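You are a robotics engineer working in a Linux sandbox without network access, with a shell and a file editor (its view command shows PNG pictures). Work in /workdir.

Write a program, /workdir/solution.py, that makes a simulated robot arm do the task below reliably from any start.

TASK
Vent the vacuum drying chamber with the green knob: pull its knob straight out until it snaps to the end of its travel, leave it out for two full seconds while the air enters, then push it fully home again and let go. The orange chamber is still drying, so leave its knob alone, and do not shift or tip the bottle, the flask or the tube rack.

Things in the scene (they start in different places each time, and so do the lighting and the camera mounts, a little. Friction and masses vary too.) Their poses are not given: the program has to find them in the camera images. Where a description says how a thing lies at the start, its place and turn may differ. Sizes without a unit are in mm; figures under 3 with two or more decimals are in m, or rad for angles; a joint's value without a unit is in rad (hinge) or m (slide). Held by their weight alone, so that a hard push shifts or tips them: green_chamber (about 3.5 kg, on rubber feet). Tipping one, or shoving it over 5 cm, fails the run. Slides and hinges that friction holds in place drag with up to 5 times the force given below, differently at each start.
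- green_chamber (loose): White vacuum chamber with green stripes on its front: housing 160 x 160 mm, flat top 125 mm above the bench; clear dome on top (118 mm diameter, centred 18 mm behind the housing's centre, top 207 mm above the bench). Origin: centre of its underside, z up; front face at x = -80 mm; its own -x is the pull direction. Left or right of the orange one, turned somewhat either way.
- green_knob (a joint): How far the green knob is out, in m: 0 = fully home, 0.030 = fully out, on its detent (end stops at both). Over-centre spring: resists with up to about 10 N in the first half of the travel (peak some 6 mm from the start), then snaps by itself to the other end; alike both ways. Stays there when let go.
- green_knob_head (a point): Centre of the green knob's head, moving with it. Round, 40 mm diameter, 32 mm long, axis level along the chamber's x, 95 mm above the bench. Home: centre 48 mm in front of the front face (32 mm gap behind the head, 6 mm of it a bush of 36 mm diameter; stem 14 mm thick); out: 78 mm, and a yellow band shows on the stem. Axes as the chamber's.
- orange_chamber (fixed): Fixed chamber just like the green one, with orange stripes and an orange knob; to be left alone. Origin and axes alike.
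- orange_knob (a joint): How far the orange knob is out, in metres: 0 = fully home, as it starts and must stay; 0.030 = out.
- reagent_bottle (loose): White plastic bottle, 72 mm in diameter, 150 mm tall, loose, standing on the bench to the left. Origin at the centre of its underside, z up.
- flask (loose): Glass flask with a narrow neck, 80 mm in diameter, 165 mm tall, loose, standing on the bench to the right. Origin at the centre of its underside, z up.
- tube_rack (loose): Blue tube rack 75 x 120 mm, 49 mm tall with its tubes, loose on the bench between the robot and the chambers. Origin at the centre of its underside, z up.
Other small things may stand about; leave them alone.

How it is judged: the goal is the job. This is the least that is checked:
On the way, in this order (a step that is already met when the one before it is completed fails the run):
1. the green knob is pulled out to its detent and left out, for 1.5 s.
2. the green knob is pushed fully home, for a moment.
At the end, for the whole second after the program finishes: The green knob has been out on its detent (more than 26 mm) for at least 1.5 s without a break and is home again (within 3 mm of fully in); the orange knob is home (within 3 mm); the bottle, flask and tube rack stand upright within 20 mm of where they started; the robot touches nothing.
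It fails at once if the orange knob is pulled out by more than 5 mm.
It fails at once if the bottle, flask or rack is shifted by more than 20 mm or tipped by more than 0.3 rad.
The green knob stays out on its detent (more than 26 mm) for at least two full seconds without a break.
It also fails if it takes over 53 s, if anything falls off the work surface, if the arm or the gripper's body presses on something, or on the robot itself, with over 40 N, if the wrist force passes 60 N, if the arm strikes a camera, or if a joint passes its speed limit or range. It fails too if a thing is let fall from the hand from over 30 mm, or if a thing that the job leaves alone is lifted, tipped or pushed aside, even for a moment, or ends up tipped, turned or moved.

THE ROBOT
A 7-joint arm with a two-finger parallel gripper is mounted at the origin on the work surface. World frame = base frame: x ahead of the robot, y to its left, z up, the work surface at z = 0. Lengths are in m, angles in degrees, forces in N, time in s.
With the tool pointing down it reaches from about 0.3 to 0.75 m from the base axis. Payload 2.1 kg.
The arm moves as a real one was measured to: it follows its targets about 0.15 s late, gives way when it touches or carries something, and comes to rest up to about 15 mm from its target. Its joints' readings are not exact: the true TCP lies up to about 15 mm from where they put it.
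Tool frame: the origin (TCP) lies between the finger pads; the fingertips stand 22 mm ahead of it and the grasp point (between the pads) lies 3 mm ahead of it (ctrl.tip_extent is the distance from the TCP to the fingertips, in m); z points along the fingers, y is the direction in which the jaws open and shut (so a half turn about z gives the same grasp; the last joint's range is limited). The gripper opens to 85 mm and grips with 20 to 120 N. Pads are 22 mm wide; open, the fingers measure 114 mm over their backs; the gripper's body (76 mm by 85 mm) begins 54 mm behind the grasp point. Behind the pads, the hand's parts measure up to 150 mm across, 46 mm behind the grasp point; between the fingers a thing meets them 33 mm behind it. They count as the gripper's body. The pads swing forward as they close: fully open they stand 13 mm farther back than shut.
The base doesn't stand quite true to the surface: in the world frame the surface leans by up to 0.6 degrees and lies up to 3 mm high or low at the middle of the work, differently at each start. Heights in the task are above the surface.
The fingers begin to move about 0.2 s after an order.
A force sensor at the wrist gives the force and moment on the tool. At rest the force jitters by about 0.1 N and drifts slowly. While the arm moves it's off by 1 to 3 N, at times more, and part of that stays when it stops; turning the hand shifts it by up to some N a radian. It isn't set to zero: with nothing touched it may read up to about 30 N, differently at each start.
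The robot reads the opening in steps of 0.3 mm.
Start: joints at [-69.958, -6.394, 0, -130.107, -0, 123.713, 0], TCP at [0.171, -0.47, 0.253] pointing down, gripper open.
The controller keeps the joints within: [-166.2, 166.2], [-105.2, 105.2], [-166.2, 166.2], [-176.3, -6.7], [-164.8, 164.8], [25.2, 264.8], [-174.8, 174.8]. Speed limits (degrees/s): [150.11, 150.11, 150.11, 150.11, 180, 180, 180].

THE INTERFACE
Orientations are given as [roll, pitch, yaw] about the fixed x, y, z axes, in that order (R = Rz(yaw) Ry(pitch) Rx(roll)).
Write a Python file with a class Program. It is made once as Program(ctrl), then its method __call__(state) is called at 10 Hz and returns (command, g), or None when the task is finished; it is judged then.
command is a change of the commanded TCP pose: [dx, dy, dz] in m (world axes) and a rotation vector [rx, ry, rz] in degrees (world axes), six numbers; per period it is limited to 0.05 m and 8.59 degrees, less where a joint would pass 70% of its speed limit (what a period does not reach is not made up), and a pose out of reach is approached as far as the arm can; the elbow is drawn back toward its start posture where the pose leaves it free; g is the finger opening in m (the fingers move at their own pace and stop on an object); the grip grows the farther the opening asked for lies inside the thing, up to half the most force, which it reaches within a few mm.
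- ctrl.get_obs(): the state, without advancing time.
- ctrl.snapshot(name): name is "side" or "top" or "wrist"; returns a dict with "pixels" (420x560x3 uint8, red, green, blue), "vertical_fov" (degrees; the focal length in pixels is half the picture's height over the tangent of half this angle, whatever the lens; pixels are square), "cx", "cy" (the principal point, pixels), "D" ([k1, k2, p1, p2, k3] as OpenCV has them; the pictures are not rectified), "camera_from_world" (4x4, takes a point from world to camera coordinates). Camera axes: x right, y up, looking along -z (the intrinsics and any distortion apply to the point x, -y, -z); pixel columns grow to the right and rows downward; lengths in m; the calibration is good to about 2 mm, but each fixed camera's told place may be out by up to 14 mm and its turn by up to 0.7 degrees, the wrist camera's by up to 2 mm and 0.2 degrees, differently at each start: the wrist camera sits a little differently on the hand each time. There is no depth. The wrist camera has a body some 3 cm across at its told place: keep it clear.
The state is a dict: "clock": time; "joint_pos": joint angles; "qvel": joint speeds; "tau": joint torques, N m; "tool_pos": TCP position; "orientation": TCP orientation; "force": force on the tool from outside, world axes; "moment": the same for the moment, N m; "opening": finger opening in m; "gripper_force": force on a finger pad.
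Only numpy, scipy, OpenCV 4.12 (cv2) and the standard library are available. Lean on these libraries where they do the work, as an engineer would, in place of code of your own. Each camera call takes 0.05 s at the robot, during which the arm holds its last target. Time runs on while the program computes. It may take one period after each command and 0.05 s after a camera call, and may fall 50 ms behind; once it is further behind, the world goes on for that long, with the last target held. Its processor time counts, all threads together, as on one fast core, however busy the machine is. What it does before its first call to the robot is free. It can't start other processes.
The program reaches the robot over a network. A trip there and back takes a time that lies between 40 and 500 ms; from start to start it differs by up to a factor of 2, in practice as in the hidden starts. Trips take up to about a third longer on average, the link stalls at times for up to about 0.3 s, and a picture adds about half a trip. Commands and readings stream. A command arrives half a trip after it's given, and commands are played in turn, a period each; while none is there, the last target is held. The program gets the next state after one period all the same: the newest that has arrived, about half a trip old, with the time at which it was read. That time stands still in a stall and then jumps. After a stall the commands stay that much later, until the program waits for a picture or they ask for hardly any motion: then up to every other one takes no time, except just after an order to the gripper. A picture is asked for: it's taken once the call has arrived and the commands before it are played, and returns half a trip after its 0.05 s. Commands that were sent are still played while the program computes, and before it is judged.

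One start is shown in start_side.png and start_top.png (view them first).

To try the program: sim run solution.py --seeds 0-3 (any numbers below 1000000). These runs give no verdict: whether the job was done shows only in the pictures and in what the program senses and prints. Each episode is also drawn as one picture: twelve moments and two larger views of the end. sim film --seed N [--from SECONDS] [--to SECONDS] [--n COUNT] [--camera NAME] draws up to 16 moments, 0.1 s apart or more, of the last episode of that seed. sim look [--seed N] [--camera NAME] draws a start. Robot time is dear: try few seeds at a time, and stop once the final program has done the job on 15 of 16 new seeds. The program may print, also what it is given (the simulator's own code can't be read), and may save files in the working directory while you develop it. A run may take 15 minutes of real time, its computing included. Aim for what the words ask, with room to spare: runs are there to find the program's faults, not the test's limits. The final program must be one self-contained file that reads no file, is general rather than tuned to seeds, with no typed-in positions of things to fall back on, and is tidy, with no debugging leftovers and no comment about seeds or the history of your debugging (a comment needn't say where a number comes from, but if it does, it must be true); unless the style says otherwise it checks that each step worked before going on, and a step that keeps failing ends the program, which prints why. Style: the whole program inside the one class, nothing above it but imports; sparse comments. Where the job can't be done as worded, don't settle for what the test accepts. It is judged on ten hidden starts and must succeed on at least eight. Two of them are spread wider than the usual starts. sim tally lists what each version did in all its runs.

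View /workdir/start_side.png

View /workdir/start_top.png

```bash
cd /workdir; ls -la; sim --help; sim run --help; sim look --help; sim film --help; nproc; python3 -c "import cv2,scipy,numpy;print(cv2.__version__,scipy.__version__,numpy.__version__)"
```

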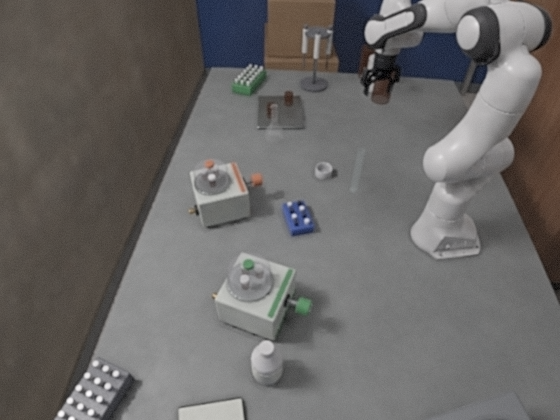

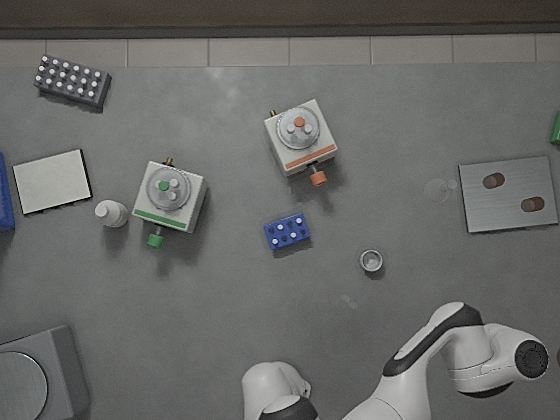

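```text
total 644
drwxr-xr-x  3 agent agent   4096 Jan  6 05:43 .
drwxr-xr-x 23 root  root    4096 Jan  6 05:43 ..
drwxr-xr-x  2 agent agent   4096 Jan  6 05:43 pics
-rw-r--r--  1 agent agent 319722 Jan  1  1970 start_side.png
-rw-r--r--  1 agent agent 320998 Jan  1  1970 start_top.png
usage: sim [-h] {run,look,film,tally} ...

positional arguments:
  {run,look,film,tally}

options:
  -h, --help            show this help message and exit
usage: sim run [-h] [--seeds SEEDS] [--film] program

positional arguments:
  program

options:
  -h, --help     show this help message and exit
  --seeds SEEDS
  --film
usage: sim look [-h] [--seed SEED] [--camera CAMERA]

options:
  -h, --help       show this help message and exit
  --seed SEED
  --camera CAMERA
usage: sim film [-h] [--seed SEED] [--from START] [--to STOP] [--n N]
                [--camera CAMERA]

options:
  -h, --help       show this help message and exit
  --seed SEED
  --from START
  --to STOP
  --n N
  --camera CAMERA
4
4.12.0 1.16.1 2.3.5
```

```bash
cd /workdir; for s in 1 2 3 4 5 6 7 8 9 10 11 12; do sim look --seed $s --camera top; done; sim look --seed 1 --camera wrist; sim look --seed 1; ls pics
```

```text
picture: /workdir/pics/look_1.png
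picture: /workdir/pics/look_2.png
picture: /workdir/pics/look_3.png
picture: /workdir/pics/look_4.png
picture: /workdir/pics/look_5.png
picture: /workdir/pics/look_6.png
picture: /workdir/pics/look_7.png
picture: /workdir/pics/look_8.png
picture: /workdir/pics/look_9.png
picture: /workdir/pics/look_10.png
picture: /workdir/pics/look_11.png
picture: /workdir/pics/look_12.png
picture: /workdir/pics/look_13.png
picture: /workdir/pics/look_14.png
look_1.png
look_10.png
look_11.png
look_12.png
look_13.png
look_14.png
look_2.png
look_3.png
look_4.png
look_5.png
look_6.png
look_7.png
look_8.png
look_9.png
```

```bash
cd /workdir; python3 -c "
import cv2,numpy as np
im=[cv2.imread(f'pics/look_{i}.png') for i in range(1,15)]
print([i.shape for i in im])
cv2.imwrite('m.png',np.vstack([np.hstack(im[i*3:i*3+3]) for i in range(4)]))"
```

View /workdir/m.png

View /workdir/pics/look_13.png

```text
[(420, 560, 3), (420, 560, 3), (420, 560, 3), (420, 560, 3), (420, 560, 3), (420, 560, 3), (420, 560, 3), (420, 560, 3), (420, 560, 3), (420, 560, 3), (420, 560, 3), (420, 560, 3), (420, 560, 3), (420, 560, 3)]
```

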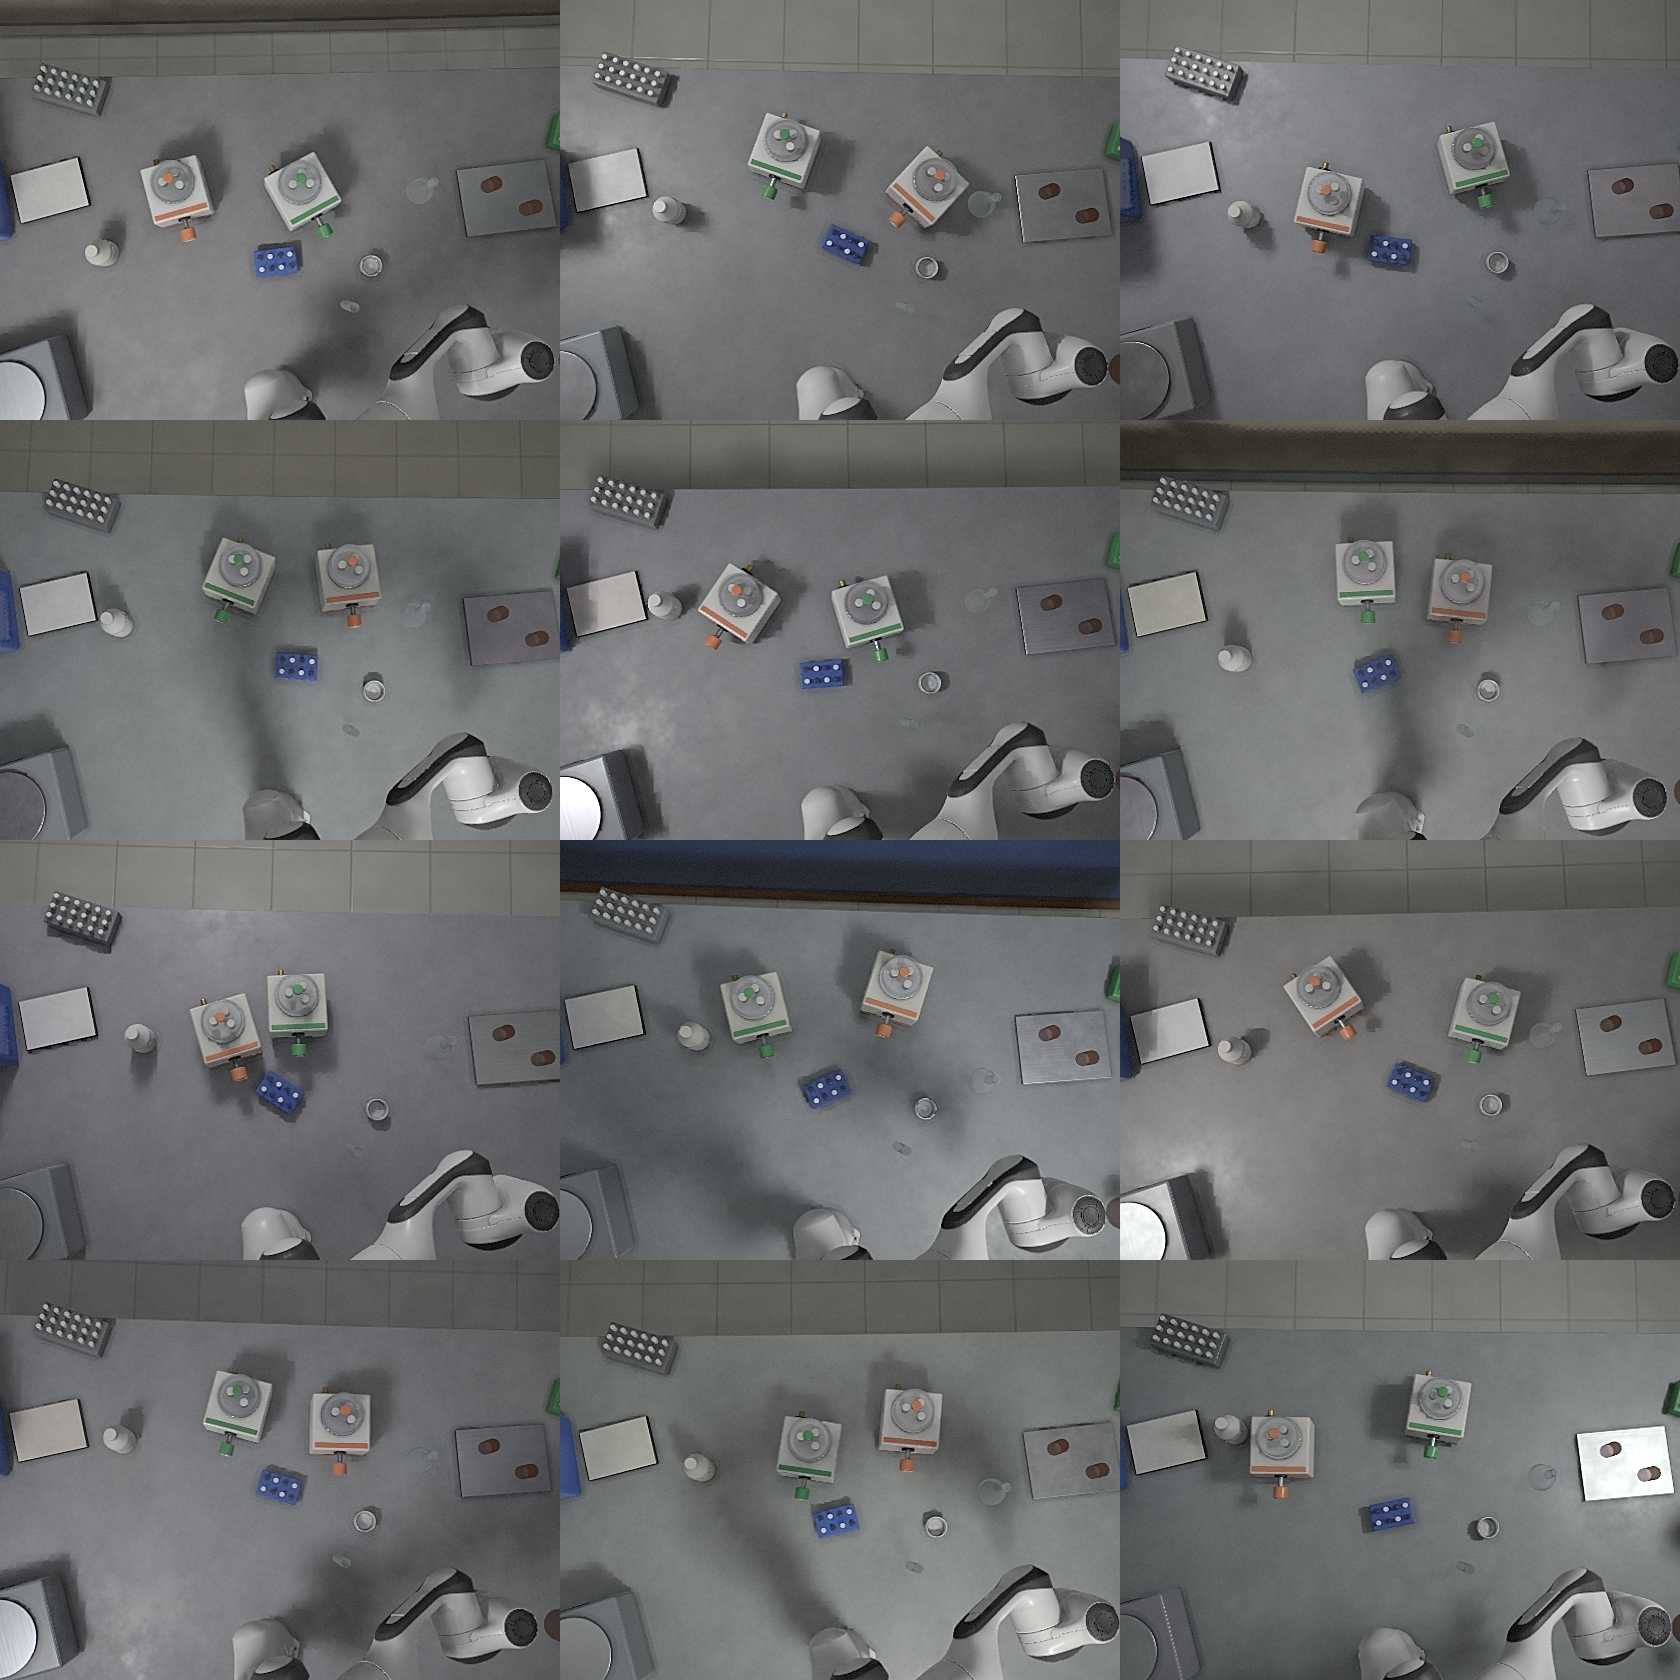

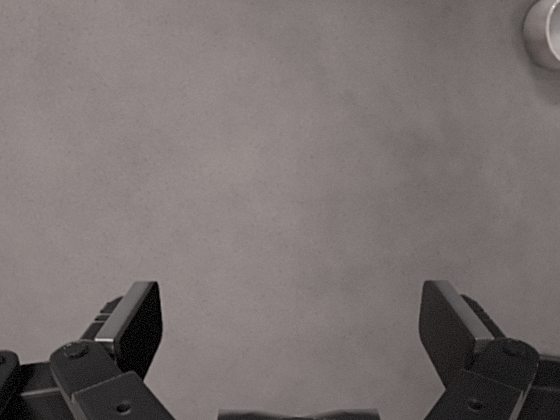

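```bash
cd /workdir; mkdir -p d; cat > probe.py <<'E'
import numpy as np, pickle, cv2, time
from scipy.spatial.transform import Rotation as R
class Program:
    def __init__(s,ctrl):
        np.set_printoptions(precision=4,suppress=True)
        o=ctrl.get_obs(); print(o, ctrl.tip_extent, dir(ctrl))
        d={}
        for n in ('top','side','wrist'):
            p=ctrl.snapshot(n); d[n]=p
            print(n,{k:v for k,v in p.items() if k!='pixels'}, ctrl.get_obs()['clock'])
            print(np.linalg.inv(p['camera_from_world']))
        T=np.eye(4);T[:3,:3]=R.from_euler('xyz',o['orientation'],degrees=True).as_matrix();T[:3,3]=o['tool_pos']
        print(T)
        print(np.linalg.inv(T)@np.linalg.inv(p['camera_from_world']))
        pickle.dump(d,open('d/p0.pkl','wb'))
    def __call__(s,st): return None
E
sim run probe.py --seeds 1
```

```text
seed 1: ran (1.82 s)
  peaks (forces smoothed over 0.04 s; joint_speed as a share of its limit): {'wrist_N': 0.08, 'joint_speed': 0.0}
  printed:
    {'clock': 0.0, 'joint_pos': array([ -69.9581,   -6.0744,    0.    , -130.0665,    0.    ,  123.722 ,
             -0.0001]), 'qvel': array([-0.0454,  0.0369,  0.0508,  0.0629,  0.0254,  0.0344,  0.0104]), 'tau': array([  0.1765, -28.0141,   0.1641,  23.6504,   0.7104,   2.5913,
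            -0.0445]), 'tool_pos': array([ 0.1713, -0.4696,  0.2509]), 'orientation': array([-180.    ,    0.2701,  -69.958 ]), 'force': array([ 0.6921, -4.6829, -2.0891]), 'moment': array([ 0.0127, -0.0099,  0.0095]), 'gripper_force': 0.0, 'opening': 0.085428} 0.022 ['PlanningError', '__class__', '__delattr__', '__dict__', '__dir__', '__doc__', '__eq__', '__format__', '__ge__', '__getattribute__', '__getstate__', '__gt__', '__hash__', '__init__', '__init_subclass__', '__le__', '__lt__', '__module__', '__ne__', '__new__', '__reduce__', '__reduce_ex__', '__repr__', '__setattr__', '__sizeof__', '__str__', '__subclasshook__', '__weakref__', 'get_obs', 'snapshot', 'tip_extent']
    top {'vertical_fov': 41.70706018773815, 'cx': 272.1271176984829, 'cy': 212.56008102810767, 'D': array([0.029, 0.   , 0.   , 0.   , 0.   ]), 'camera_from_world': array([[-0.0199, -0.9998, -0.0087,  0.04  ],
           [ 0.9939, -0.0207,  0.1084, -0.5052],
           [-0.1086, -0.0065,  0.9941, -1.5701],
           [ 0.    ,  0.    ,  0.    ,  1.    ]])} 0.1333
    [[-0.0199  0.9939 -0.1086  0.3324]
     [-0.9998 -0.0207 -0.0065  0.0193]
     [-0.0087  0.1084  0.9941  1.6159]
     [ 0.      0.      0.      1.    ]]
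    side {'vertical_fov': 58.14477529342452, 'cx': 280.9716160214517, 'cy': 210.79685205726742, 'D': array([-0.0973,  0.    ,  0.    ,  0.    ,  0.    ]), 'camera_from_world': array([[-0.9981, -0.061 , -0.0032,  0.5061],
           [ 0.0424, -0.7297,  0.6824, -0.067 ],
           [-0.044 ,  0.681 ,  0.7309, -1.1969],
           [ 0.    ,  0.    ,  0.    ,  1.    ]])} 0.3083
    [[-0.9981  0.0424 -0.044   0.4553]
     [-0.061  -0.7297  0.681   0.7971]
     [-0.0032  0.6824  0.7309  0.9222]
     [ 0.      0.      0.      1.    ]]
    wrist {'vertical_fov': 50.591236980774966, 'cx': 280.51667209044126, 'cy': 206.29593676403564, 'D': array([-0.13,  0.  ,  0.  ,  0.  ,  0.  ]), 'camera_from_world': array([[ 0.9392,  0.3434,  0.0005,  0.0051],
           [-0.3304,  0.9038, -0.2722,  0.5144],
           [-0.0939,  0.2555,  0.9622, -0.2401],
           [ 0.    ,  0.    ,  0.    ,  1.    ]])} 0.4833
    [[ 0.9392 -0.3304 -0.0939  0.1426]
     [ 0.3434  0.9038  0.2555 -0.4053]
     [ 0.0005 -0.2722  0.9622  0.371 ]
     [ 0.      0.      0.      1.    ]]
    [[ 0.3427 -0.9394 -0.0016  0.1713]
     [-0.9394 -0.3427  0.0044 -0.4696]
     [-0.0047 -0.     -1.      0.2509]
     [ 0.      0.      0.      1.    ]]
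    [[-0.0008 -0.961  -0.2767 -0.0708]
     [-1.      0.0006  0.0007  0.0049]
     [-0.0005  0.2767 -0.961  -0.1198]
     [ 0.      0.      0.      1.    ]]
1 run
```

```bash
cd /workdir; python3 -c "
import cv2,numpy as np,pickle
d=pickle.load(open('d/p0.pkl','rb'))
t=d['top']['pixels'][140:250,250:360,::-1]; s=cv2.imread('start_side.png')[240:350,205:315]
o=d['side']['pixels'][...,::-1]
a=np.hstack([cv2.resize(x,None,fx=7,fy=7,interpolation=cv2.INTER_CUBIC) for x in (t,s)])
cv2.imwrite('m.png',a)
h=cv2.cvtColor(t.copy(),cv2.COLOR_BGR2HSV);print(h[90,75],h[72,60],t[90,75],t[72,60])
"
```

View /workdir/m.png

```text
[ 65  81 144] [ 64  84 124] [105 144  98] [ 89 124  83]
```

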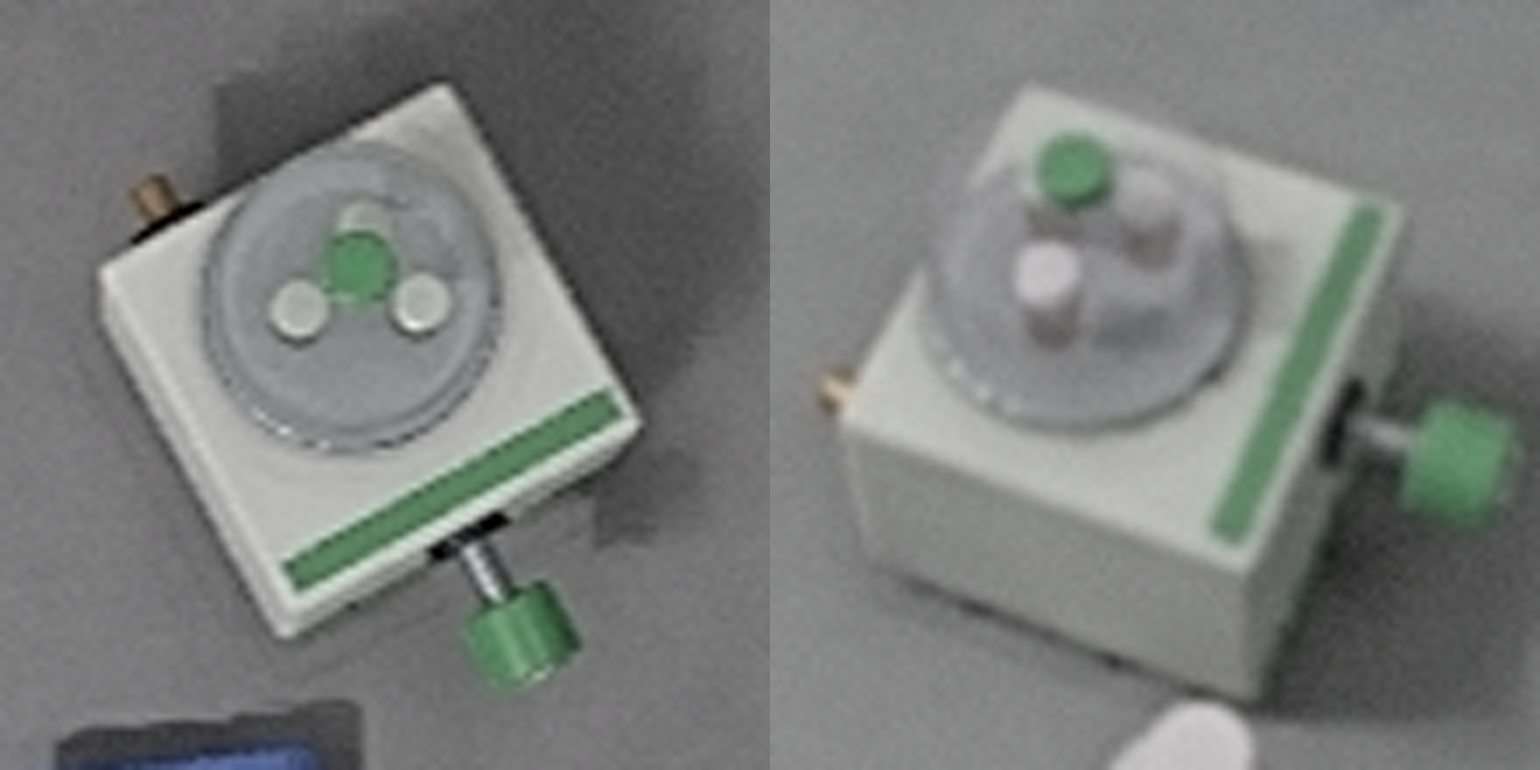

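```bash
cd /workdir; cat > probe.py <<'E'
import numpy as np, pickle, cv2, time
from scipy.spatial.transform import Rotation as R
class Program:
    def __init__(s,ctrl):
        np.set_printoptions(precision=4,suppress=True,linewidth=200)
        s.ctrl=ctrl; s.st=ctrl.get_obs(); s.log=[]; s.pics=[]
        s.p=s.st['tool_pos'].copy(); s.r=R.from_euler('xyz',s.st['orientation'],degrees=True); s.g=.085
        s.gen=s.run()
    def __call__(s,st):
        s.st=st; s.log.append(dict(st,cmd=s.p.copy()))
        o=next(s.gen,None)
        if o is None: pickle.dump((s.log,s.pics),open('d/q%d.pkl'%int(s.pics[0]['cx']*1000),'wb')); print(int(s.pics[0]['cx']*1000))
        return o
    def snap(s,n):
        p=s.ctrl.snapshot(n); p['st']=s.ctrl.get_obs(); p['name']=n; s.pics.append(p); return p
    def plane(s,p,px,z):
        f=210/np.tan(np.radians(p['vertical_fov']/2)); K=np.array([[f,0,p['cx']],[0,f,p['cy']],[0,0,1]])
        u=cv2.undistortPoints(np.float64(px).reshape(-1,1,2),K,p['D']).reshape(-1,2)
        T=np.linalg.inv(p['camera_from_world']); d=np.c_[u[:,0],-u[:,1],-np.ones(len(u))]@T[:3,:3].T
        return T[:3,3]+d*((z-T[2,3])/d[:,2:])
    def step(s,p,r):
        c=np.r_[p-s.p,(r*s.r.inv()).as_rotvec(degrees=True)]; s.p=p.copy(); s.r=r; return c,s.g
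    def move(s,p,r,T):
        p0,r0=s.p.copy(),s.r; w=(r*r0.inv()).as_rotvec(); n=int(T*10)
        for i in range(1,n+1):
            a=(1-np.cos(np.pi*i/n))/2
            yield s.step(p0+a*(p-p0),R.from_rotvec(a*w)*r0)
    def wait(s,T):
        for i in range(int(T*10)): yield s.step(s.p,s.r)
    def run(s):
        p=s.snap('top'); h=cv2.cvtColor(p['pixels'],cv2.COLOR_RGB2HSV)
        m=cv2.inRange(h,(45,50,40),(85,255,255)); n,l,stt,c=cv2.connectedComponentsWithStats(m)
        B=[]
        for i in range(1,n):
            if stt[i,4]<25: continue
            v,u=np.nonzero(l==i); P=s.plane(p,np.c_[u,v],.125)[:,:2]; e,V=np.linalg.eigh(np.cov(P.T))
            B.append((P.mean(0),np.sqrt(12*e),V[:,0])); print(B[-1])
        c,e,v=max([b for b in B if abs(b[0][1])<.55],key=lambda b:b[1][1]); v=v*np.sign(v[0]); yaw=np.arctan2(v[1],v[0])
        k=np.r_[c-.06*v,.095]; r=R.from_euler('xyz',[np.pi,0,yaw]); print(k,np.degrees(yaw))
        yield from s.move(s.p+[0.02,0.03,.08],s.r,1)
        yield from s.move(k+[0,0,.235],r,3.5)
        for z in (.18,.13,.09,.06):
            yield from s.move(k+[0,0,z],r,1)
            yield from s.wait(1.5)
            p=s.snap('wrist'); o=p['st']
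            T=np.eye(4);T[:3,:3]=R.from_euler('xyz',o['orientation'],degrees=True).as_matrix();T[:3,3]=o['tool_pos']
            X=np.linalg.inv(T)@np.linalg.inv(p['camera_from_world'])
            print(o['clock'],o['tool_pos']-s.p,o['orientation'],X[:3,3],R.from_matrix(X[:3,:3]).as_rotvec(degrees=True),o['force'])
        s.snap('side'); s.snap('top')
        for d in ([-.03,0,0],[.03,0,0],[0,.01,0],[0,-.01,0]):
            yield from s.move(s.p+d,r,2); yield from s.wait(1)
E
sim run probe.py --seeds 0-1
```

```text
seed 0: ran (29.27 s)
  peaks (forces smoothed over 0.04 s; joint_speed as a share of its limit): {'wrist_N': 0.91, 'joint_speed': 0.24}
  printed:
    (array([ 0.7069, -0.7691]), array([0.0218, 0.0879]), array([-0.163 , -0.9866]))
    (array([0.7017, 0.3102]), array([0.0229, 0.027 ]), array([ 0.4246, -0.9054]))
    (array([0.5999, 0.2777]), array([0.0131, 0.1422]), array([-0.9775, -0.2111]))
    (array([0.5373, 0.2598]), array([0.0315, 0.0366]), array([-0.9912, -0.1326]))
    [0.5412 0.265  0.095 ] 12.186135377227286
    7.3667 [ 0.0007 -0.0019 -0.0025] [179.1183   0.6609  12.4604] [-0.0709  0.0049 -0.1199] [ 118.6755 -118.7661  -16.8369] [ 0.0997  3.6768 -8.2182]
    10.0667 [-0.     -0.0024 -0.    ] [178.9794   0.5645  11.9772] [-0.0708  0.005  -0.1198] [ 118.624  -118.7532  -16.7883] [ 0.0507  3.2649 -7.917 ]
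    12.7583 [-0.0003 -0.0023  0.0006] [179.0002   0.5478  11.7644] [-0.0708  0.0049 -0.1198] [ 118.6345 -118.7386  -16.7839] [ 0.1144  3.5711 -8.0367]
    15.4583 [-0.0005 -0.0022  0.0009] [179.0496   0.5482  11.6779] [-0.0708  0.0049 -0.1198] [ 118.6383 -118.7332  -16.7821] [ 0.0452  3.6476 -7.8379]
    272127
seed 1: ran (29.29 s)
  peaks (forces smoothed over 0.04 s; joint_speed as a share of its limit): {'wrist_N': 0.83, 'joint_speed': 0.13}
  printed:
    (array([ 0.6969, -0.7447]), array([0.0298, 0.0964]), array([-0.1828, -0.9832]))
    (array([ 0.5896, -0.0513]), array([0.0238, 0.0245]), array([ 0.6082, -0.7938]))
    (array([ 0.5008, -0.0855]), array([0.0124, 0.1416]), array([-0.8887, -0.4584]))
    (array([ 0.4444, -0.1101]), array([0.031 , 0.0371]), array([-0.8663, -0.4996]))
    [ 0.4474 -0.113   0.095 ] 27.28710452631587
    7.35 [-0.0017  0.0018  0.0017] [-178.6583    0.1387   27.2791] [-0.0708  0.0049 -0.1198] [ 118.6713 -118.6988  -16.7721] [ 0.6782 -2.606  -1.9344]
    10.05 [-0.0017  0.0016  0.001 ] [-178.5995    0.1304   27.7103] [-0.0708  0.0049 -0.1198] [ 118.6515 -118.7179  -16.7781] [ 0.7098 -2.3315 -1.7284]
    12.7417 [-0.0017  0.0015  0.0009] [-178.6111    0.1175   27.8037] [-0.0708  0.0049 -0.1198] [ 118.6442 -118.7254  -16.7801] [ 0.8582 -2.7461 -1.7823]
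    15.4333 [-0.0018  0.0014  0.001 ] [-178.6347    0.1096   27.7951] [-0.0708  0.0049 -0.1198] [ 118.6425 -118.7271  -16.7813] [ 0.8746 -2.4243 -1.765 ]
    272127
seed 0 drawn, picture: /workdir/pics/film_3_0.png
seed 1 drawn, picture: /workdir/pics/film_3_1.png
2 run
```

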